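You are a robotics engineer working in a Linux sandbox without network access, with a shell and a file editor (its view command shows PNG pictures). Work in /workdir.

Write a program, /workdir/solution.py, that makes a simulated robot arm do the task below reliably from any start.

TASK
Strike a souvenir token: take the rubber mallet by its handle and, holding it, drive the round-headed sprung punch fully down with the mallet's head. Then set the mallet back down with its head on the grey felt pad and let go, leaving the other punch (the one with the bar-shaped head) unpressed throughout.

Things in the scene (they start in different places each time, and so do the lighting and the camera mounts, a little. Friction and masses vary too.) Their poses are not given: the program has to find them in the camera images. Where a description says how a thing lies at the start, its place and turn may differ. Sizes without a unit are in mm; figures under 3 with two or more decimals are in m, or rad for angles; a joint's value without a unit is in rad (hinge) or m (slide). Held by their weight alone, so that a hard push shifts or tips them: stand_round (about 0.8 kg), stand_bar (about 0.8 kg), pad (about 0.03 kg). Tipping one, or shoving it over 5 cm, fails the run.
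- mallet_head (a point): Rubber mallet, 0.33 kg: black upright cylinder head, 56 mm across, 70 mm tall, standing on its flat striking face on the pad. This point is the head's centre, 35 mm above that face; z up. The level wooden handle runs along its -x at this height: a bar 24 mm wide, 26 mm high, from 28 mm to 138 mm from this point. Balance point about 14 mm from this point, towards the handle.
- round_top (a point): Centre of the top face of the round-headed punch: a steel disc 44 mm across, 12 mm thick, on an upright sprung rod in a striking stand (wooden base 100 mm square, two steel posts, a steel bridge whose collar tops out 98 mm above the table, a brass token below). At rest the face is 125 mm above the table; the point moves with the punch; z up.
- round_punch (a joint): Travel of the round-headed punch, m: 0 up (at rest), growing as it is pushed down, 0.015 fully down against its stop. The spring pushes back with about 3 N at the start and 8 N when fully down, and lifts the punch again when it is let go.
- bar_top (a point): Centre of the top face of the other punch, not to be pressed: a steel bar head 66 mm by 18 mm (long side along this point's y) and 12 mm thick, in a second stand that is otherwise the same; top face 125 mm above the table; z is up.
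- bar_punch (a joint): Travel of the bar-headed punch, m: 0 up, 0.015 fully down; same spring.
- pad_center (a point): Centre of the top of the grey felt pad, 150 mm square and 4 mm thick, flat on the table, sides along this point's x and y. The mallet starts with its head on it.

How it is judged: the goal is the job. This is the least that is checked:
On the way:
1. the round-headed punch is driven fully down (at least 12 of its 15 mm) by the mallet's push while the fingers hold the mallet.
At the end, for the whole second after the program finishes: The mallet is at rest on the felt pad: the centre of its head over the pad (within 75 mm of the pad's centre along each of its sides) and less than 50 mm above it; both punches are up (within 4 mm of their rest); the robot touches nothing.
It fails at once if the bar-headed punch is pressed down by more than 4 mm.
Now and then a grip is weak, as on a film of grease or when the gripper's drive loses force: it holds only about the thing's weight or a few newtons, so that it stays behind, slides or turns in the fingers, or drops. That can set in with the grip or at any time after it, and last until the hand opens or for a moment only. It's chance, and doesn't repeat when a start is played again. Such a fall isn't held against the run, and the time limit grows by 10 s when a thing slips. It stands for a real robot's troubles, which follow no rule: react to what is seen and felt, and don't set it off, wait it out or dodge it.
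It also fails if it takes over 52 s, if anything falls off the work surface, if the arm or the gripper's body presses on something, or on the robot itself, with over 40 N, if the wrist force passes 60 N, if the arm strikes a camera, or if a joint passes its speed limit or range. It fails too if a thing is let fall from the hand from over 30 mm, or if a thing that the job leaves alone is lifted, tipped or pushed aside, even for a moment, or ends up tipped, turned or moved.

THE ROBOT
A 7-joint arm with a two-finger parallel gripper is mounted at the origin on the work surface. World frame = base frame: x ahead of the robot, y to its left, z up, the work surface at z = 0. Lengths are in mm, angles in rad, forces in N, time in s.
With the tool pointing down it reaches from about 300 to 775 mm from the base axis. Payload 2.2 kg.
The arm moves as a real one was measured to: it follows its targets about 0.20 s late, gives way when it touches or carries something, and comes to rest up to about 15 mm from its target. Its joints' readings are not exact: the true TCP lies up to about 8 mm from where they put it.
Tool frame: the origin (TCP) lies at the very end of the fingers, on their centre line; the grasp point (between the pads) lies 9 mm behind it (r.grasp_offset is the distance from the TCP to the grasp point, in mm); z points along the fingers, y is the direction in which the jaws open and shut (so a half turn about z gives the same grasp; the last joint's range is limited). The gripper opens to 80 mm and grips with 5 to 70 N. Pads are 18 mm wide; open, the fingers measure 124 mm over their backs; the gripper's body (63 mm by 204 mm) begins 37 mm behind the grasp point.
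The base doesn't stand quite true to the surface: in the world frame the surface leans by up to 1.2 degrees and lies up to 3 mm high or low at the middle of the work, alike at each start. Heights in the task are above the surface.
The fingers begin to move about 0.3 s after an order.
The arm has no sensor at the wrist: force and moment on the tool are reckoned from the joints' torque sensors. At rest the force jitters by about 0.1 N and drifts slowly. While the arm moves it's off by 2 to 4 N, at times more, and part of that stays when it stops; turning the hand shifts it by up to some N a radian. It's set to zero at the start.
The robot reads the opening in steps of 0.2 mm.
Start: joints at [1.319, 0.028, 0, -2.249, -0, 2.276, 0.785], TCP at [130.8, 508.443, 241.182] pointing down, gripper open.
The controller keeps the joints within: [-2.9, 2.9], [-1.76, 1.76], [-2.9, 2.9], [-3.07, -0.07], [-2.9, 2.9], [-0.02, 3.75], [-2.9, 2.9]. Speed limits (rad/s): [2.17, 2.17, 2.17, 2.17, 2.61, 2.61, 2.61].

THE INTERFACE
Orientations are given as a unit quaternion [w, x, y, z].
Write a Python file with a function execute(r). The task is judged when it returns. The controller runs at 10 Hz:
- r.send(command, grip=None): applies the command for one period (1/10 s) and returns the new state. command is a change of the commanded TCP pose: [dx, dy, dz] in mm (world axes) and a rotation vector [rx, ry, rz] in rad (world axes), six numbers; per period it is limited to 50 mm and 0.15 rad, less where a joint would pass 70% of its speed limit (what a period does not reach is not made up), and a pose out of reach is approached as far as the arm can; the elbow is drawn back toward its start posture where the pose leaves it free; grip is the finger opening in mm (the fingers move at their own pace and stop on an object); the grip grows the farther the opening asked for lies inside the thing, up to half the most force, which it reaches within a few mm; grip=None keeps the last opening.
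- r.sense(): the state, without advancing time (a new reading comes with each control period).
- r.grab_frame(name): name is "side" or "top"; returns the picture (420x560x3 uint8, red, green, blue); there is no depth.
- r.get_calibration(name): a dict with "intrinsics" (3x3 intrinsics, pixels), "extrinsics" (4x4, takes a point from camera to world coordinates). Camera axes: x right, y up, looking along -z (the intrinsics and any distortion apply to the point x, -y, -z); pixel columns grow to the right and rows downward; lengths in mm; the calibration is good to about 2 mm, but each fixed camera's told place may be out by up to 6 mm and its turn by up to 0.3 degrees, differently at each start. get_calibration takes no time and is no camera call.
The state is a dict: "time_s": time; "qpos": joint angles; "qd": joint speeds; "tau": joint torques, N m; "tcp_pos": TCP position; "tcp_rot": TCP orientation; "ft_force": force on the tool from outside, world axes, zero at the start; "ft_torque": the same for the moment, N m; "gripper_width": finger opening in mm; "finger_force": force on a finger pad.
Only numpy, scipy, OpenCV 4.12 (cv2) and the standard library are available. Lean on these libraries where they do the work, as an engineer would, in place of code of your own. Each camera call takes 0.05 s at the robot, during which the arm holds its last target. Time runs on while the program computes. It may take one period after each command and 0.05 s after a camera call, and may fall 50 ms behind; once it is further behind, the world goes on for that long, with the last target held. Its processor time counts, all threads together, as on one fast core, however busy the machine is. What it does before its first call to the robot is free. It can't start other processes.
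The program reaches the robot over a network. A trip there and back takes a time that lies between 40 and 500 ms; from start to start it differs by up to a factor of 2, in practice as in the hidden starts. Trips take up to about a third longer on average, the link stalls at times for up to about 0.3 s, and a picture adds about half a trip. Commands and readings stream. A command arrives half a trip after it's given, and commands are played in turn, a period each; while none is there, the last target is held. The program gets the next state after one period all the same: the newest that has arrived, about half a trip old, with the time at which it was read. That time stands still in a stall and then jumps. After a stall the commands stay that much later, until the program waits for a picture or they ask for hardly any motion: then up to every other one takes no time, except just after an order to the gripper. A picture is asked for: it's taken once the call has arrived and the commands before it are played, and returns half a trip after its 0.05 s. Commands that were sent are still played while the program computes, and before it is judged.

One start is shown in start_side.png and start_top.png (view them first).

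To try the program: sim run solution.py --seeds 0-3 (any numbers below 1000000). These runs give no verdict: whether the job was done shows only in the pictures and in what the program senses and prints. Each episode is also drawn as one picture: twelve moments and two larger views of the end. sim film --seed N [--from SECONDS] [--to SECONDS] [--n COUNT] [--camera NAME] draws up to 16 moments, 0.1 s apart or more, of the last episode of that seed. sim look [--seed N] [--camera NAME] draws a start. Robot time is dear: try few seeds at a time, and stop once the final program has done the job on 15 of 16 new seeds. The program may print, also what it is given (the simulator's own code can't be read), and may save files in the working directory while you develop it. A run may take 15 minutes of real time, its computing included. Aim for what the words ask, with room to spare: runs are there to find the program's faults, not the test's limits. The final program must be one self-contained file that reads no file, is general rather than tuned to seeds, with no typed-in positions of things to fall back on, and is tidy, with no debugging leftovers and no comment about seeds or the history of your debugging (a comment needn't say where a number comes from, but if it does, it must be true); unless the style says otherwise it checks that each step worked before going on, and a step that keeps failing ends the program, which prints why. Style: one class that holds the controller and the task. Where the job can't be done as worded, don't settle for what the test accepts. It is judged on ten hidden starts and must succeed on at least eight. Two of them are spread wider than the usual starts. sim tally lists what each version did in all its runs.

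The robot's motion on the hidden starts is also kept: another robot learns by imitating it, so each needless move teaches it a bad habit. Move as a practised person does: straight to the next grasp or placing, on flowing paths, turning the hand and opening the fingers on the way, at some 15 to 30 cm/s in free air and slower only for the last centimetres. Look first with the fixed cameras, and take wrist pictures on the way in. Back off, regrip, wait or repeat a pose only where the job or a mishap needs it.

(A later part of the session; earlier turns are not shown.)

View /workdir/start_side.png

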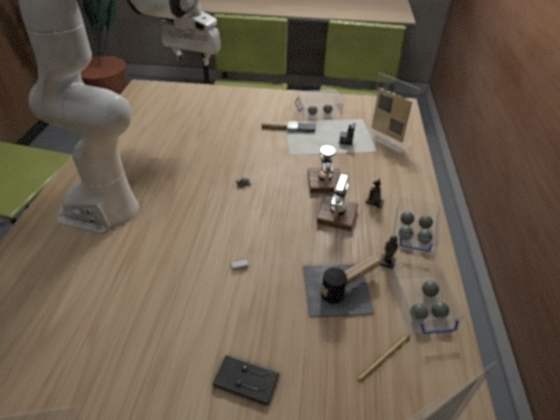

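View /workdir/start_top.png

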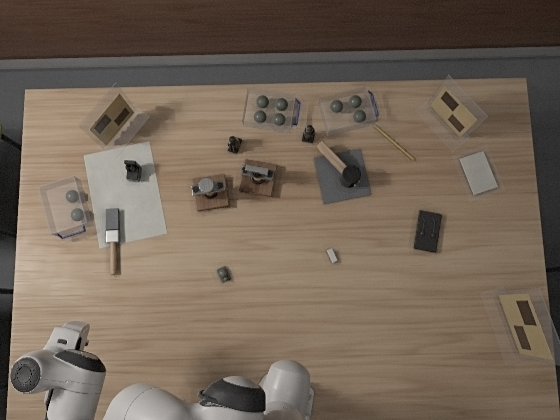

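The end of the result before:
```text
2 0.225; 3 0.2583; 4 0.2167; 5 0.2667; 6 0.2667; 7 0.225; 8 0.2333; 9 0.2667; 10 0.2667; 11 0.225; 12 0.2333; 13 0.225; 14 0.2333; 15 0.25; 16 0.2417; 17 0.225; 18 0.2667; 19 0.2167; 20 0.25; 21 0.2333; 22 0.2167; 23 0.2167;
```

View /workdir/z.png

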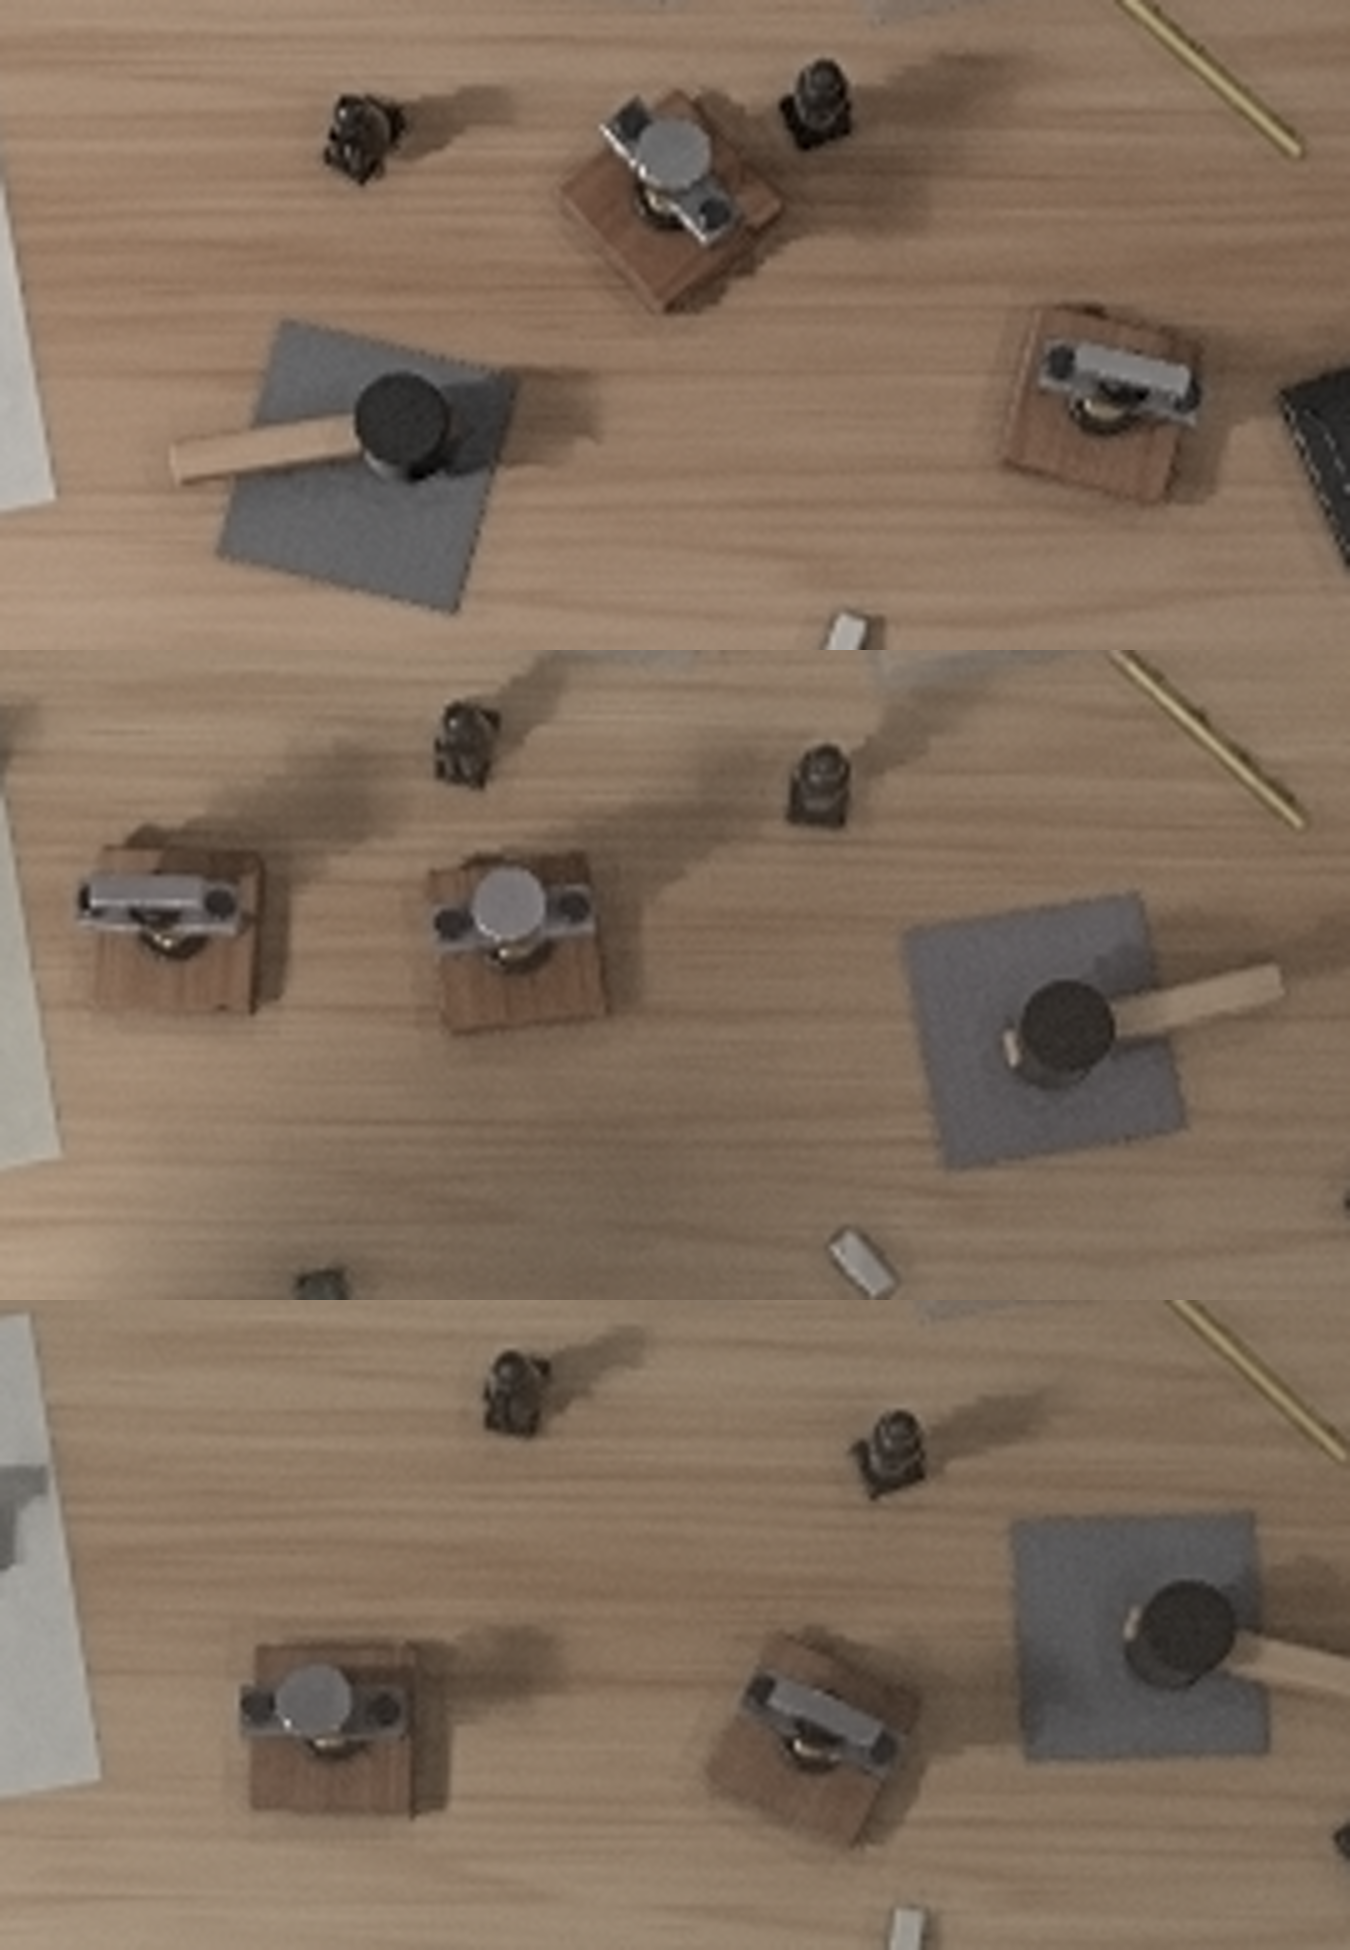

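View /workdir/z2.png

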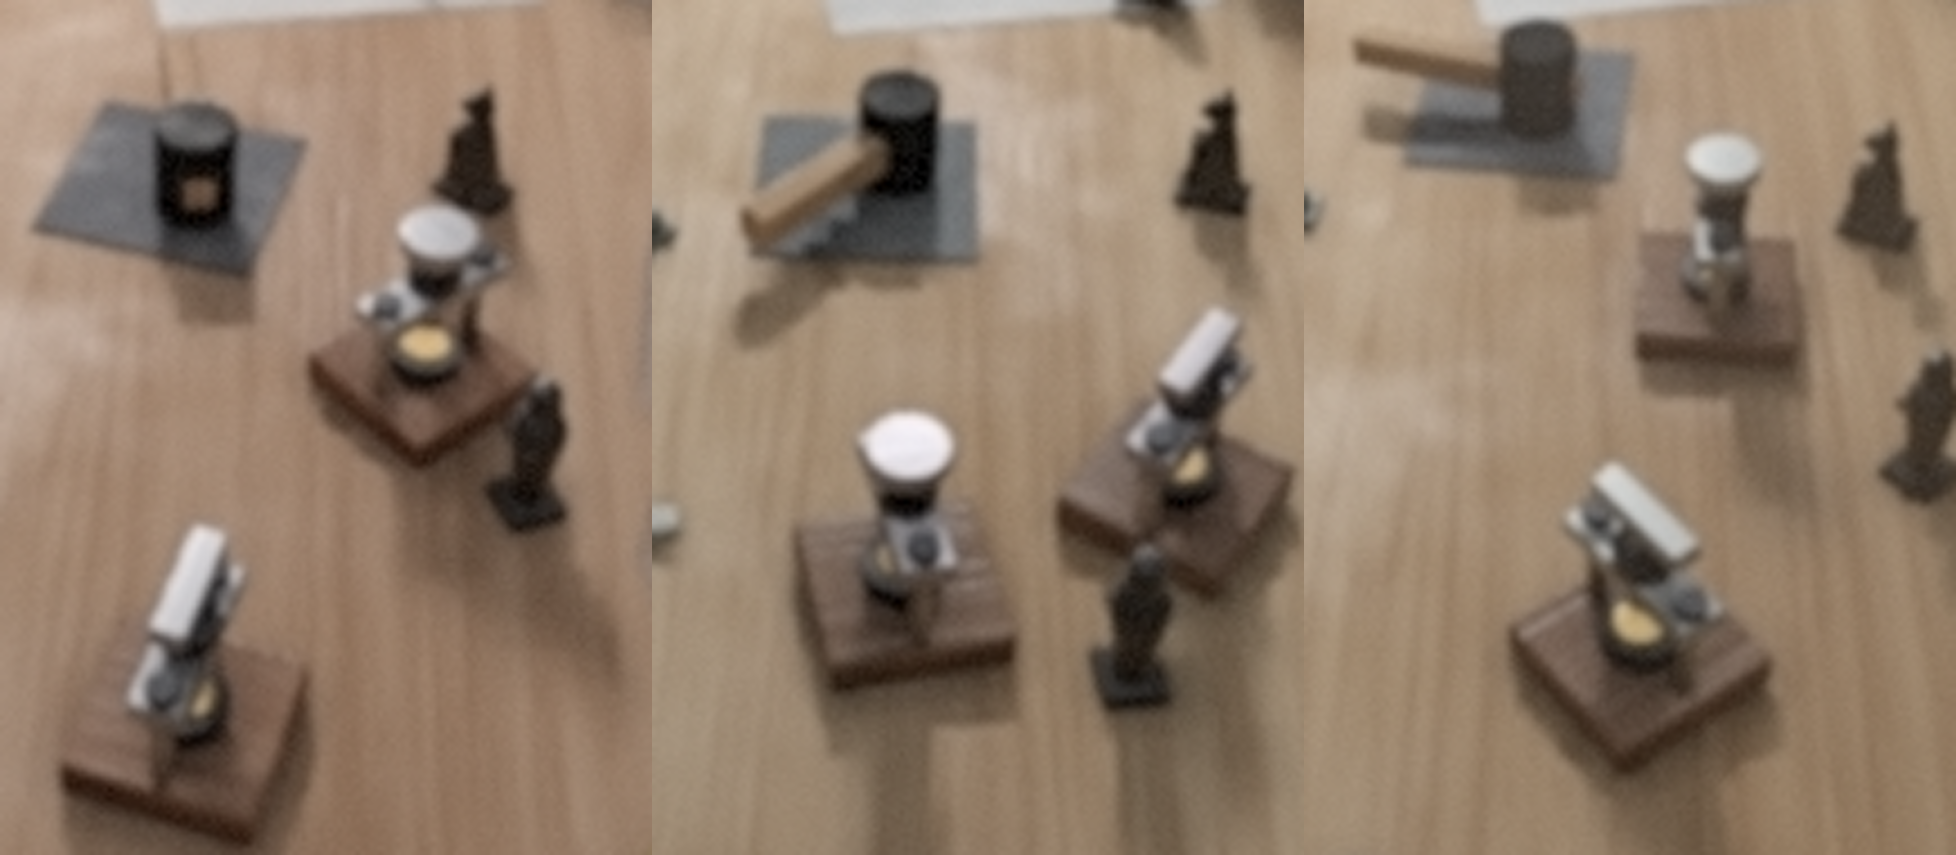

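```bash
cd /workdir; cat > f.py <<'E'
import pickle,cv2,numpy as np
def P(cal): return cal['intrinsics']@np.diag([1,-1,-1])@np.linalg.inv(cal['extrinsics'])[:3]
def rect(img,p,z,x0=300,x1=800,y0=-450,y1=450,s=2):
    A=np.array([[0,-s,x1],[-s,0,y1],[0,0,z],[0,0,1.]])
    return cv2.warpPerspective(img,p@A,(int((y1-y0)/s),int((x1-x0)/s)),flags=cv2.INTER_CUBIC|cv2.WARP_INVERSE_MAP)
if __name__=='__main__':
  rows=[]
  for s in (0,6,14,17,21,22):
    d=pickle.load(open(f'data/s{s}.pkl','rb'))
    im=rect(d['top'],P(d['top_cal']),18)
    L=np.log(cv2.GaussianBlur(im.astype(np.float32),(0,0),1)+8)
    med=np.median(L.reshape(-1,3),0); print(s,np.exp(med))
    lum=(L-med).mean(2); warm=(L[...,0]-L[...,2])/(med[0]-med[2]); red=(L[...,0]-L[...,1])-(med[0]-med[1])
    g=lambda a:cv2.cvtColor(np.clip(a*255,0,255).astype(np.uint8),8)
    rows.append(np.hstack([im[...,::-1],g(lum/2+.75),g(warm/2+.25),g(red*3+.5)]))
  cv2.imwrite('z.png',np.vstack(rows))
E
python3 f.py
```

View /workdir/z.png

```text
0 [152.63966 128.49529 108.70779]
6 [137.2553   117.83318   99.640114]
14 [139.94638 121.79422 103.05025]
17 [145.01541  125.61162  105.838295]
21 [143.23671  122.435555 103.26106 ]
22 [144.58539 125.6463  106.07759]
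```

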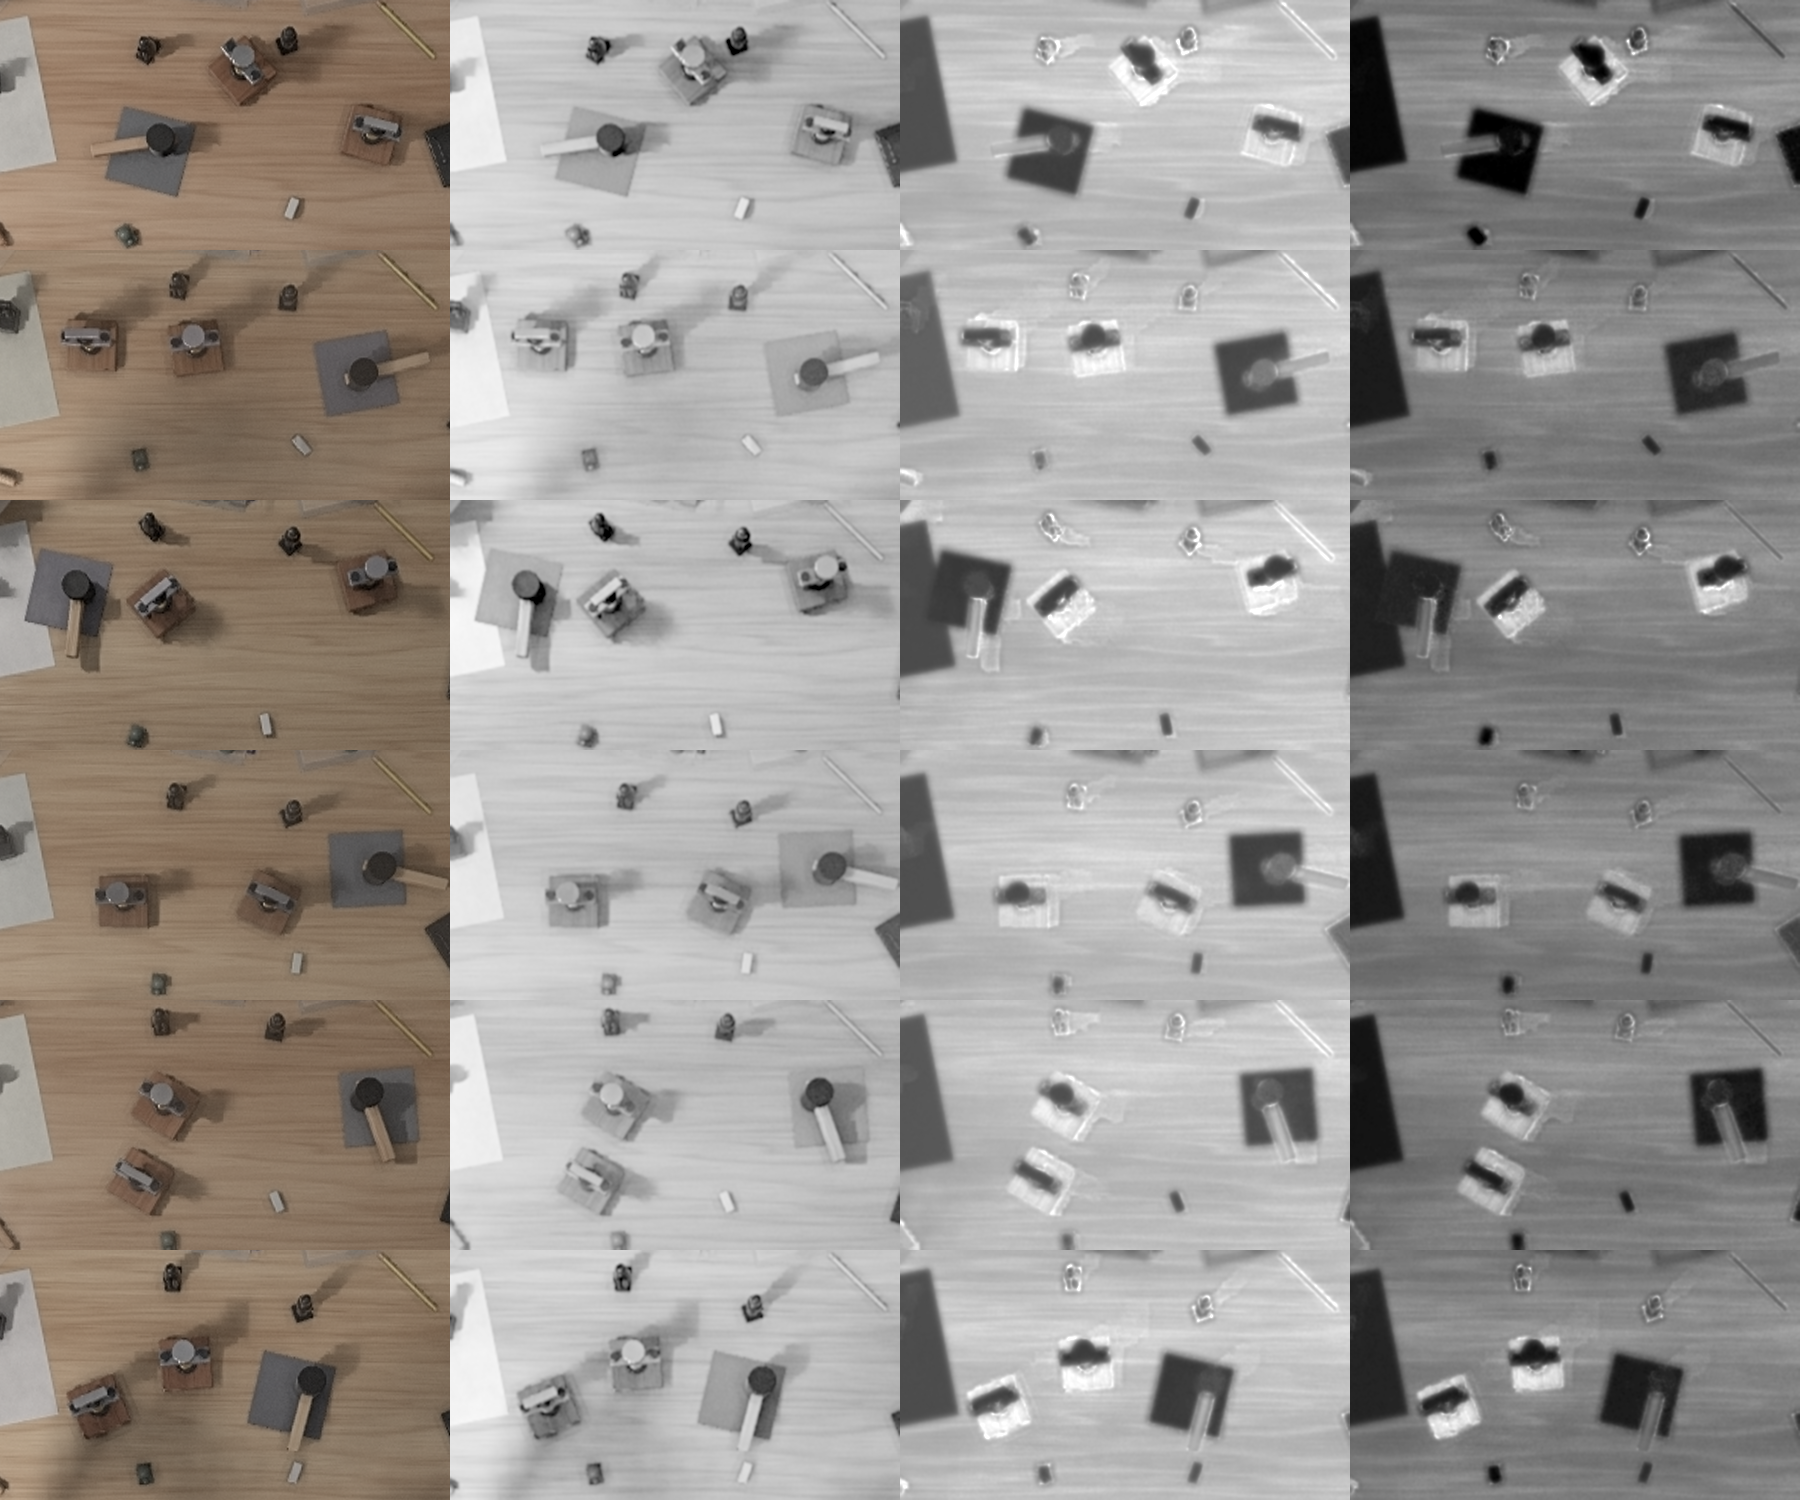

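```bash
cd /workdir; cat > head.py <<'E'
"""Strike a souvenir token: pick up the mallet, drive the round punch down, put the mallet back.

Lengths are in mm, angles in rad, forces in N, times in s.
"""
from types import SimpleNamespace

import cv2
import numpy as np
from scipy.ndimage import gaussian_filter1d
from scipy.optimize import differential_evolution
from scipy.spatial.transform import Rotation

# The things.
HEAD_RADIUS, HEAD_HALF = 28.0, 35.0
HANDLE_END, HANDLE_WIDTH, HANDLE_HEIGHT = 138.0, 24.0, 26.0
PAD_SIZE, PAD_TOP = 150.0, 4.0
BASE_SIZE, BASE_TOP = 100.0, 18.0
BRIDGE_SIZE, BRIDGE_TOP = (24.0, 92.0), 86.0
DISC_RADIUS, BAR_SIZE = 22.0, (18.0, 66.0)
PUNCH_TOP, PUNCH_TRAVEL = 125.0, 15.0

# The plan-view grid on which things are searched for: the table within the arm's reach.
CELL = 3.0
GRID_X = np.arange(150.0, 900.0, CELL)
GRID_Y = np.arange(-600.0, 600.0, CELL)
E
cat > vision.py <<'E'
    # ------------------------------------------------------------------ pictures

    def look(self):
        """Take a picture with each camera; colours are expressed relative to the table's."""
        views = {}
        for name, camera in self.cameras.items():
            picture = self.r.grab_frame(name).astype(np.float32)
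            colour = np.log(cv2.GaussianBlur(picture, (0, 0), 0.7) + 8)
            table = np.median(self.plan_view(colour, camera, 0)[::4, ::4], axis=(0, 1))
            colour -= table
            light = colour.mean(axis=2)
            warmth = 1 + (colour[..., 0] - colour[..., 2]) / (table[0] - table[2])
            redness = colour[..., 0] - colour[..., 1]
            views[name] = SimpleNamespace(
                camera=camera, colour=colour, light=light,
                grey=self.ramp(warmth, 0.65, 0.35),
                dark=self.ramp(light, -0.45, -0.9),
                brown=self.ramp(redness, 0.03, 0.07) * self.ramp(light, -0.05, -0.2))
        return views

    @staticmethod
    def ramp(value, zero, one):
        return np.clip((value - zero) / (one - zero), 0, 1)

    @staticmethod
    def plan_view(image, camera, height):
        """Resample an image on the grid at a height; rows run along x, columns along y."""
        cell_to_world = np.array([[0, CELL, GRID_X[0]], [CELL, 0, GRID_Y[0]],
                                  [0, 0, height], [0, 0, 1]])
        return cv2.warpPerspective(image, camera @ cell_to_world, (len(GRID_Y), len(GRID_X)),
                                   flags=cv2.INTER_LINEAR | cv2.WARP_INVERSE_MAP,
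                                   borderMode=cv2.BORDER_REPLICATE)

    @staticmethod
    def project(camera, points):
        pixels = points @ camera[:, :3].T + camera[:, 3]
        return pixels[..., :2] / pixels[..., 2:]

    @staticmethod
    def sample(image, pixels):
        return cv2.remap(image, pixels.astype(np.float32), None, cv2.INTER_LINEAR,
                         borderMode=cv2.BORDER_REPLICATE)

    @staticmethod
    def grid_distance(point):
        return np.hypot(GRID_X[:, None] - point[0], GRID_Y - point[1])

    @staticmethod
    def box_kernel(size, yaw, rim=15.0):
        """Filter giving the mean over a turned rectangle less half the mean around it."""
        x, y = np.mgrid[-43:44, -43:44] * CELL
        outside = np.maximum(abs(x * np.cos(yaw) + y * np.sin(yaw)) - size[0] / 2,
                             abs(y * np.cos(yaw) - x * np.sin(yaw)) - size[1] / 2)
        box, around = outside <= 0, (outside > 0) & (outside < rim)
        return (box / box.sum() - 0.5 * around / around.sum()).astype(np.float32)

    # ------------------------------------------------------------------ outline models

    @staticmethod
    def rectangle(length, width, centre=0.0):
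        return np.array([[1, 1], [-1, 1], [-1, -1], [1, -1]]) * [length / 2, width / 2] + [centre, 0]

    @staticmethod
    def circle(radius):
        angles = np.linspace(0, 2 * np.pi, 20, endpoint=False)
        return radius * np.c_[np.cos(angles), np.sin(angles)]

    @staticmethod
    def prism(polygon, bottom, top, spacing=9.0):
        """Points along a prism's edges, with each edge's direction and its two faces' normals."""
        corners = np.c_[polygon, np.zeros(len(polygon))]
        sides = np.roll(corners, -1, axis=0) - corners
        normals = np.cross(sides, UP) / np.linalg.norm(sides, axis=1, keepdims=True)
        rows = []
        for i, corner in enumerate(corners):
            for start, edge, other in ((corner + top * UP, sides[i], UP),
                                       (corner + bottom * UP, sides[i], -UP),
                                       (corner + bottom * UP, (top - bottom) * UP, normals[i - 1])):
                length = np.linalg.norm(edge)
                count = max(1, round(length / spacing))
                rows += [(start + edge * (k + 0.5) / count, edge / length, normals[i], other)
                         for k in range(count)]
        return np.array(rows).transpose(1, 0, 2)

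    @staticmethod
    def attitude(poses):
        """Rotation matrices of poses given as x, y, z, yaw, pitch, roll."""
        return Rotation.from_euler("ZYX", np.asarray(poses)[..., 3:]).as_matrix()

    def outline_score(self, view, part, poses):
        """Mean colour contrast across a part's silhouette, for each of a batch of poses."""
        poses = np.atleast_2d(poses)
        points, edges, face_a, face_b = self.parts[part][:, None] @ self.attitude(poses).transpose(0, 2, 1)
        points = points + poses[:, None, :3]
        sight = points + np.linalg.solve(view.camera[:, :3], view.camera[:, 3])
        silhouette = ((face_a * sight).sum(-1) < 0) != ((face_b * sight).sum(-1) < 0)
        pixels = self.project(view.camera, points)
        across = (self.project(view.camera, points + edges) - pixels)[..., ::-1] * [1, -1]
        across *= 1.2 / (np.linalg.norm(across, axis=-1, keepdims=True) + 1e-9)
        step = self.sample(view.colour, pixels + across) - self.sample(view.colour, pixels - across)
        brightness = step.mean(axis=-1)
        hue = np.linalg.norm(step - brightness[..., None], axis=-1)
        contrast = np.hypot(brightness, 3 * hue)
        return (contrast / (contrast + 0.4) * silhouette).sum(1) / silhouette.sum(1)

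    @staticmethod
    def refine(score, guess, spread, rounds=16):
        """Maximise a batch score within guess +- spread; returns the best values and their score."""
        guess, spread = np.array(guess, float), np.array(spread, float)
        axes = np.diag(spread)[spread > 0]
        best = differential_evolution(
            lambda u: -score(guess + u.T @ axes), [(-1, 1)] * len(axes), x0=np.zeros(len(axes)),
            popsize=12, maxiter=rounds, tol=0.002, polish=False, vectorized=True,
            updating="deferred", rng=0)
        return guess + best.x @ axes, -best.fun

    # ------------------------------------------------------------------ finding the things

    def find_pad(self, top):
        felt = np.maximum(top.grey * self.ramp(top.light, 0.0, -0.15), top.dark)
        felt = self.plan_view(felt, top.camera, PAD_TOP)
        yaws = np.radians(np.arange(0, 90, 10))
        match = np.array([cv2.filter2D(felt, -1, self.box_kernel((PAD_SIZE, PAD_SIZE), yaw))
                          for yaw in yaws])
        k, i, j = np.unravel_index(match.argmax(), match.shape)
        if match[k, i, j] < 0.45:
            raise RuntimeError("the felt pad is not to be seen")
        return self.refine(lambda poses: self.outline_score(top, "pad", poses),
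                           [GRID_X[i], GRID_Y[j], 0, yaws[k], 0, 0], [8, 8, 0, 0.15, 0, 0])[0]

    def find_stands(self, top):
        """Poses of the two stands: brown square bases, each under a grey bridge."""
        base = self.plan_view(top.brown, top.camera, BASE_TOP)
        steel = self.plan_view(top.grey, top.camera, BRIDGE_TOP)
        yaws = np.radians(np.arange(-90, 90, 15))
        match = np.array([
            cv2.filter2D(base, -1, self.box_kernel((BASE_SIZE, BASE_SIZE), yaw)).clip(0)
            * cv2.filter2D(steel, -1, self.box_kernel(BRIDGE_SIZE, yaw)).clip(0) for yaw in yaws])
        stands = []
        for _ in range(2):
            k, i, j = np.unravel_index(match.argmax(), match.shape)
            if match[k, i, j] < 0.08:
                raise RuntimeError("two punch stands are not to be seen")
            pose, _ = self.refine(
                lambda poses: sum(self.outline_score(top, part, poses) for part in ("base", "bridge")),
                [GRID_X[i], GRID_Y[j], 0, yaws[k], 0, 0], [10, 10, 0, 0.3, 0, 0])
            stands.append(pose)
            match[:, self.grid_distance(pose) < 0.9 * BASE_SIZE] = 0
        return stands

    def survey(self):
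        """Find the pad and the stands, and bring the two cameras' calibrations into agreement."""
        views = self.look()
        top, side = views["top"], views["side"]
        pad, stands = self.find_pad(top), self.find_stands(top)

        def side_score(shifts):
            return self.outline_score(side, "pad", pad + shifts) + sum(
                self.outline_score(side, "base", stand + shifts) for stand in stands)

        gap, _ = self.refine(side_score, np.zeros(6), [22, 25, 0, 0, 0, 0], rounds=20)
        shift = SIDE_TRUST * gap
        top.camera[:, 3] -= top.camera[:, :3] @ shift[:3]
        side.camera[:, 3] += side.camera[:, :3] @ (gap - shift)[:3]
        self.pad, stands = pad + shift, [stand + shift for stand in stands]

        def head_match(part, stand):
            nudges = np.zeros((49, 6))
            nudges[:, :2] = np.mgrid[-3:4, -3:4].reshape(2, -1).T
            return (2 * self.outline_score(top, part, stand + nudges).max()
                    + self.outline_score(side, part, stand + 2 * nudges).max())

        roundness = [head_match("disc", stand) - head_match("bar", stand) for stand in stands]
        self.dbg = dict(gap=gap[:2], roundness=roundness)  #DBG
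        if abs(roundness[0] - roundness[1]) < 0.05:
            raise RuntimeError("the round punch cannot be told from the bar punch")
        self.bar_stand, self.round_stand = (stands[i] for i in np.argsort(roundness))
        self.first_views = views
        return views

    def handle_score(self, views, poses):
        """How well the handle fits: a clear outline, filled with light wood."""
        poses = np.atleast_2d(poses)
        spine = np.array([[-x, y, 6] for x in np.arange(36, HANDLE_END, 8.0) for y in (-6, 0, 6)])
        points = spine @ self.attitude(poses).transpose(0, 2, 1) + poses[:, None, :3]
        total = 0
        for name, view in views.items():
            pixels = self.project(view.camera, points)
            not_wood = np.maximum(self.sample(view.grey, pixels), self.sample(view.dark, pixels))
            total += VIEW_WEIGHT[name] * (self.outline_score(view, "handle", poses)
                                          - 0.4 * not_wood.mean(axis=1))
        return total

    def head_score(self, views, poses):
        """How well the head fits: a clear outline, filled with black."""
        poses = np.atleast_2d(poses)
        core = np.array([[x, y, z] for x, y in self.circle(0.8 * HEAD_RADIUS)[::2]
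                         for z in (-0.8 * HEAD_HALF, 0.8 * HEAD_HALF)])
        points = core @ self.attitude(poses).transpose(0, 2, 1) + poses[:, None, :3]
        return sum(VIEW_WEIGHT[name] * (
            self.outline_score(view, "head", poses)
            + 0.5 * self.sample(view.dark, self.project(view.camera, points)).mean(axis=1))
            for name, view in views.items())

    def find_mallet(self, views):
        """Pose of the mallet standing upright on the pad."""
        top = views["top"]
        light = cv2.GaussianBlur(self.plan_view(top.light, top.camera, PAD_TOP + 1.5 * HEAD_HALF),
                                 (0, 0), 14 / CELL)
        light[self.grid_distance(self.pad) > PAD_SIZE / 2] = np.inf
        i, j = np.unravel_index(light.argmin(), light.shape)
        head, _ = self.refine(lambda poses: self.head_score(views, poses),
                              [GRID_X[i], GRID_Y[j], PAD_TOP + HEAD_HALF, 0, 0, 0], [20, 20, 0, 0, 0, 0])
        fan = head + np.outer(np.radians(np.arange(0, 360, 2)), np.eye(6)[3])
        pose, score = self.refine(
            lambda poses: self.head_score(views, poses) + self.handle_score(views, poses),
            fan[self.handle_score(views, fan).argmax()], [3, 3, 0, 0.08, 0, 0], rounds=8)
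        hs = self.handle_score(views, fan); far = abs((fan[:,3]-pose[3]+np.pi)%(2*np.pi)-np.pi)>0.2  #DBG
        self.dbg.update(head=self.head_score(views,pose), h=hs.max(), h2=hs[far].max())  #DBG
        return pose
E
cat > tv.py <<'E'
import pickle,sys,time,cv2,numpy as np
np.set_printoptions(precision=2,suppress=True,linewidth=200)
src=open('head.py').read()+'''
UP=np.array([0,0,1.]);SIDE_TRUST=np.array([.6,.4,0,0,0,0]);VIEW_WEIGHT={"top":1,"side":.5}
class T:
    def __init__(self,r):
        cv2.setNumThreads(1)
        self.r=r
        self.cameras={n:(lambda cal:cal['intrinsics']@np.diag([1,-1,-1])@np.linalg.inv(cal['extrinsics'])[:3])(r.get_calibration(n)) for n in ('top','side')}
        self.parts=dict(pad=self.prism(self.rectangle(150,150),0,4),base=self.prism(self.rectangle(100,100),0,BASE_TOP),bridge=self.prism(self.rectangle(*BRIDGE_SIZE),BRIDGE_TOP-10,BRIDGE_TOP),
          disc=self.prism(self.circle(22),124,125),bar=self.prism(self.rectangle(*BAR_SIZE),124,125),head=self.prism(self.circle(28),-35,35),handle=self.prism(self.rectangle(110,24,-83),-13,13))
'''+open('vision.py').read()
exec(src)
class R:
    def __init__(s,d): s.d=d
    def grab_frame(s,n): return s.d[n]
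    def get_calibration(s,n): return s.d[n+'_cal']
def tile(t,img,n,pose,parts,zc,w=36,k=3):
    cam=t.cameras[n]; c=t.project(cam,pose[:3]+[0,0,zc]) 
    if 'handle' in parts: c=t.project(cam,pose[:3]+t.attitude(pose)@[-45,0,0])
    M=np.array([[k,0,k*(w-c[0])],[0,k,k*(w-c[1])]]); im=cv2.warpAffine(img[...,::-1].copy(),M,(2*w*k,2*w*k),flags=cv2.INTER_CUBIC)
    for p in parts:
        pts,e,a,b=t.parts[p]@t.attitude(pose).T; pts=pts+pose[:3]; s=pts+np.linalg.solve(cam[:,:3],cam[:,3])
        sil=((a*s).sum(-1)<0)!=((b*s).sum(-1)<0)
        for q in t.project(cam,pts[sil]): cv2.circle(im,tuple(np.round(M@[*q,1]).astype(int)),1,(0,255,0) if p in('disc','bar','head') else (0,0,255),-1)
    return im
if __name__=='__main__':
  rows=[]
  for s in range(24):
    d=pickle.load(open(f'data/s{s}.pkl','rb')); t=T(R(d)); t0=time.process_time(); v=t.survey(); t1=time.process_time(); m=t.find_mallet(v)
    print(s,'%.2f %.2f'%(t1-t0,time.process_time()-t1),m[[0,1,3]],t.pad[:2],t.round_stand[:2],t.bar_stand[:2],*[np.array(x).round(2) for x in t.dbg.values()])
    rows.append(np.hstack([tile(t,d[n],n,*a) for n in('top','side') for a in((m,['head','handle'],0),(t.pad,['pad'],0),(t.round_stand,['base','bridge','disc'],60),(t.bar_stand,['base','bridge','bar'],60))]))
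  for k in range(3): cv2.imwrite(f'z{k}.png',np.vstack(rows[8*k:8*k+8]))
E
OMP_NUM_THREADS=1 python3 tv.py
```

View /workdir/z0.png

```text
0 0.36 0.10 [513.55 124.64   4.89] [496.1  152.19] [654.94 -36.5 ] [ 533.09 -296.81] [-6.15  1.39] [ 0.65 -0.71] [1.42] 0.46 0.19
1 0.33 0.11 [634.87 277.78   1.46] [609.59 281.69] [ 379.61 -215.24] [663.44 -79.69] [  6.39 -13.9 ] [ 0.53 -0.51] [1.41] 0.62 0.4
2 0.34 0.09 [635.89 -38.93   4.81] [644.82 -13.76] [526.81 301.9 ] [ 463.31 -312.91] [-2.68  5.54] [-0.61  0.52] [1.6] 0.52 0.23
3 0.34 0.08 [529.5  166.26   0.84] [506.28 154.81] [ 538.49 -201.58] [ 694.37 -122.18] [-0.35  3.58] [ 0.68 -0.65] [1.47] 0.75 0.34
4 0.31 0.08 [594.65  83.22   2.88] [621.29  76.83] [547.45 239.93] [ 614.31 -281.4 ] [ 1.53 -2.17] [-0.32  0.15] [1.39] 0.55 0.28
5 0.32 0.09 [ 440.52 -122.6     1.84] [ 441.88 -146.19] [590.35  77.81] [655.04 287.17] [0.27 8.32] [-0.43  0.46] [1.51] 0.66 0.2
6 0.33 0.10 [ 549.33 -266.34    1.82] [ 558.91 -260.14] [606.5   60.53] [616.55 270.57] [4.03 9.62] [ 0.77 -0.46] [1.27] 0.57 0.26
7 0.33 0.09 [517.53 216.65   5.95] [504.07 235.91] [629.44  22.81] [ 573.46 -251.67] [-2.61  3.78] [-0.66  0.6 ] [1.44] 0.59 0.3
8 0.31 0.10 [ 568.   -206.75    5.59] [ 571.42 -212.43] [500.87 177.12] [437.98 -37.49] [-1.47 -1.34] [-0.75  0.57] [1.45] 0.71 0.27
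9 0.33 0.10 [606.28 300.25   5.6 ] [598.98 311.57] [453.9   64.94] [ 598.38 -323.54] [-14.03   4.04] [ 0.57 -0.67] [1.48] 0.71 0.22
10 0.33 0.09 [575.62 276.19   5.25] [553.14 292.08] [558.19 -18.61] [ 416.68 -194.76] [-4.97 10.3 ] [-0.61  0.73] [1.08] 0.6 0.17
11 0.33 0.10 [ 423.37 -284.75    1.93] [ 435.22 -262.53] [399.25 135.99] [613.38 -79.13] [6.75 5.89] [ 0.57 -0.68] [1.4] 0.53 0.25
12 0.32 0.09 [404.43 415.42   0.51] [425.81 394.89] [608.79 102.34] [ 609.31 -367.77] [-10.7    3.66] [-0.58  0.61] [1.56] 0.65 0.39
13 0.33 0.09 [577.6  332.3    0.95] [564.42 317.36] [637.36  25.09] [ 456.96 -241.97] [-10.48   2.21] [-0.74  0.72] [1.23] 0.67 0.27
14 0.32 0.11 [620.73 283.02   6.14] [618.35 312.08] [ 638.01 -286.55] [593.96 124.88] [  0.61 -10.68] [ 0.66 -0.55] [1.31] 0.63 0.32
15 0.33 0.10 [ 559.91 -324.8     5.03] [ 539.84 -309.1 ] [517.78 362.2 ] [541.09  90.18] [-1.14 -1.33] [-0.79  0.44] [1.31] 0.49 0.24
Traceback (most recent call last):
  File "/workdir/tv.py", line 30, in <module>
    d=pickle.load(open(f'data/s{s}.pkl','rb')); t=T(R(d)); t0=time.process_time(); v=t.survey(); t1=time.process_time(); m=t.find_mallet(v)
                                                                                     ~~~~~~~~^^
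  File "<string>", line 189, in survey
  File "<string>", line 161, in find_pad
RuntimeError: the felt pad is not to be seen
```

```text
The path /workdir/z0.png does not exist. Please provide a valid path.
```

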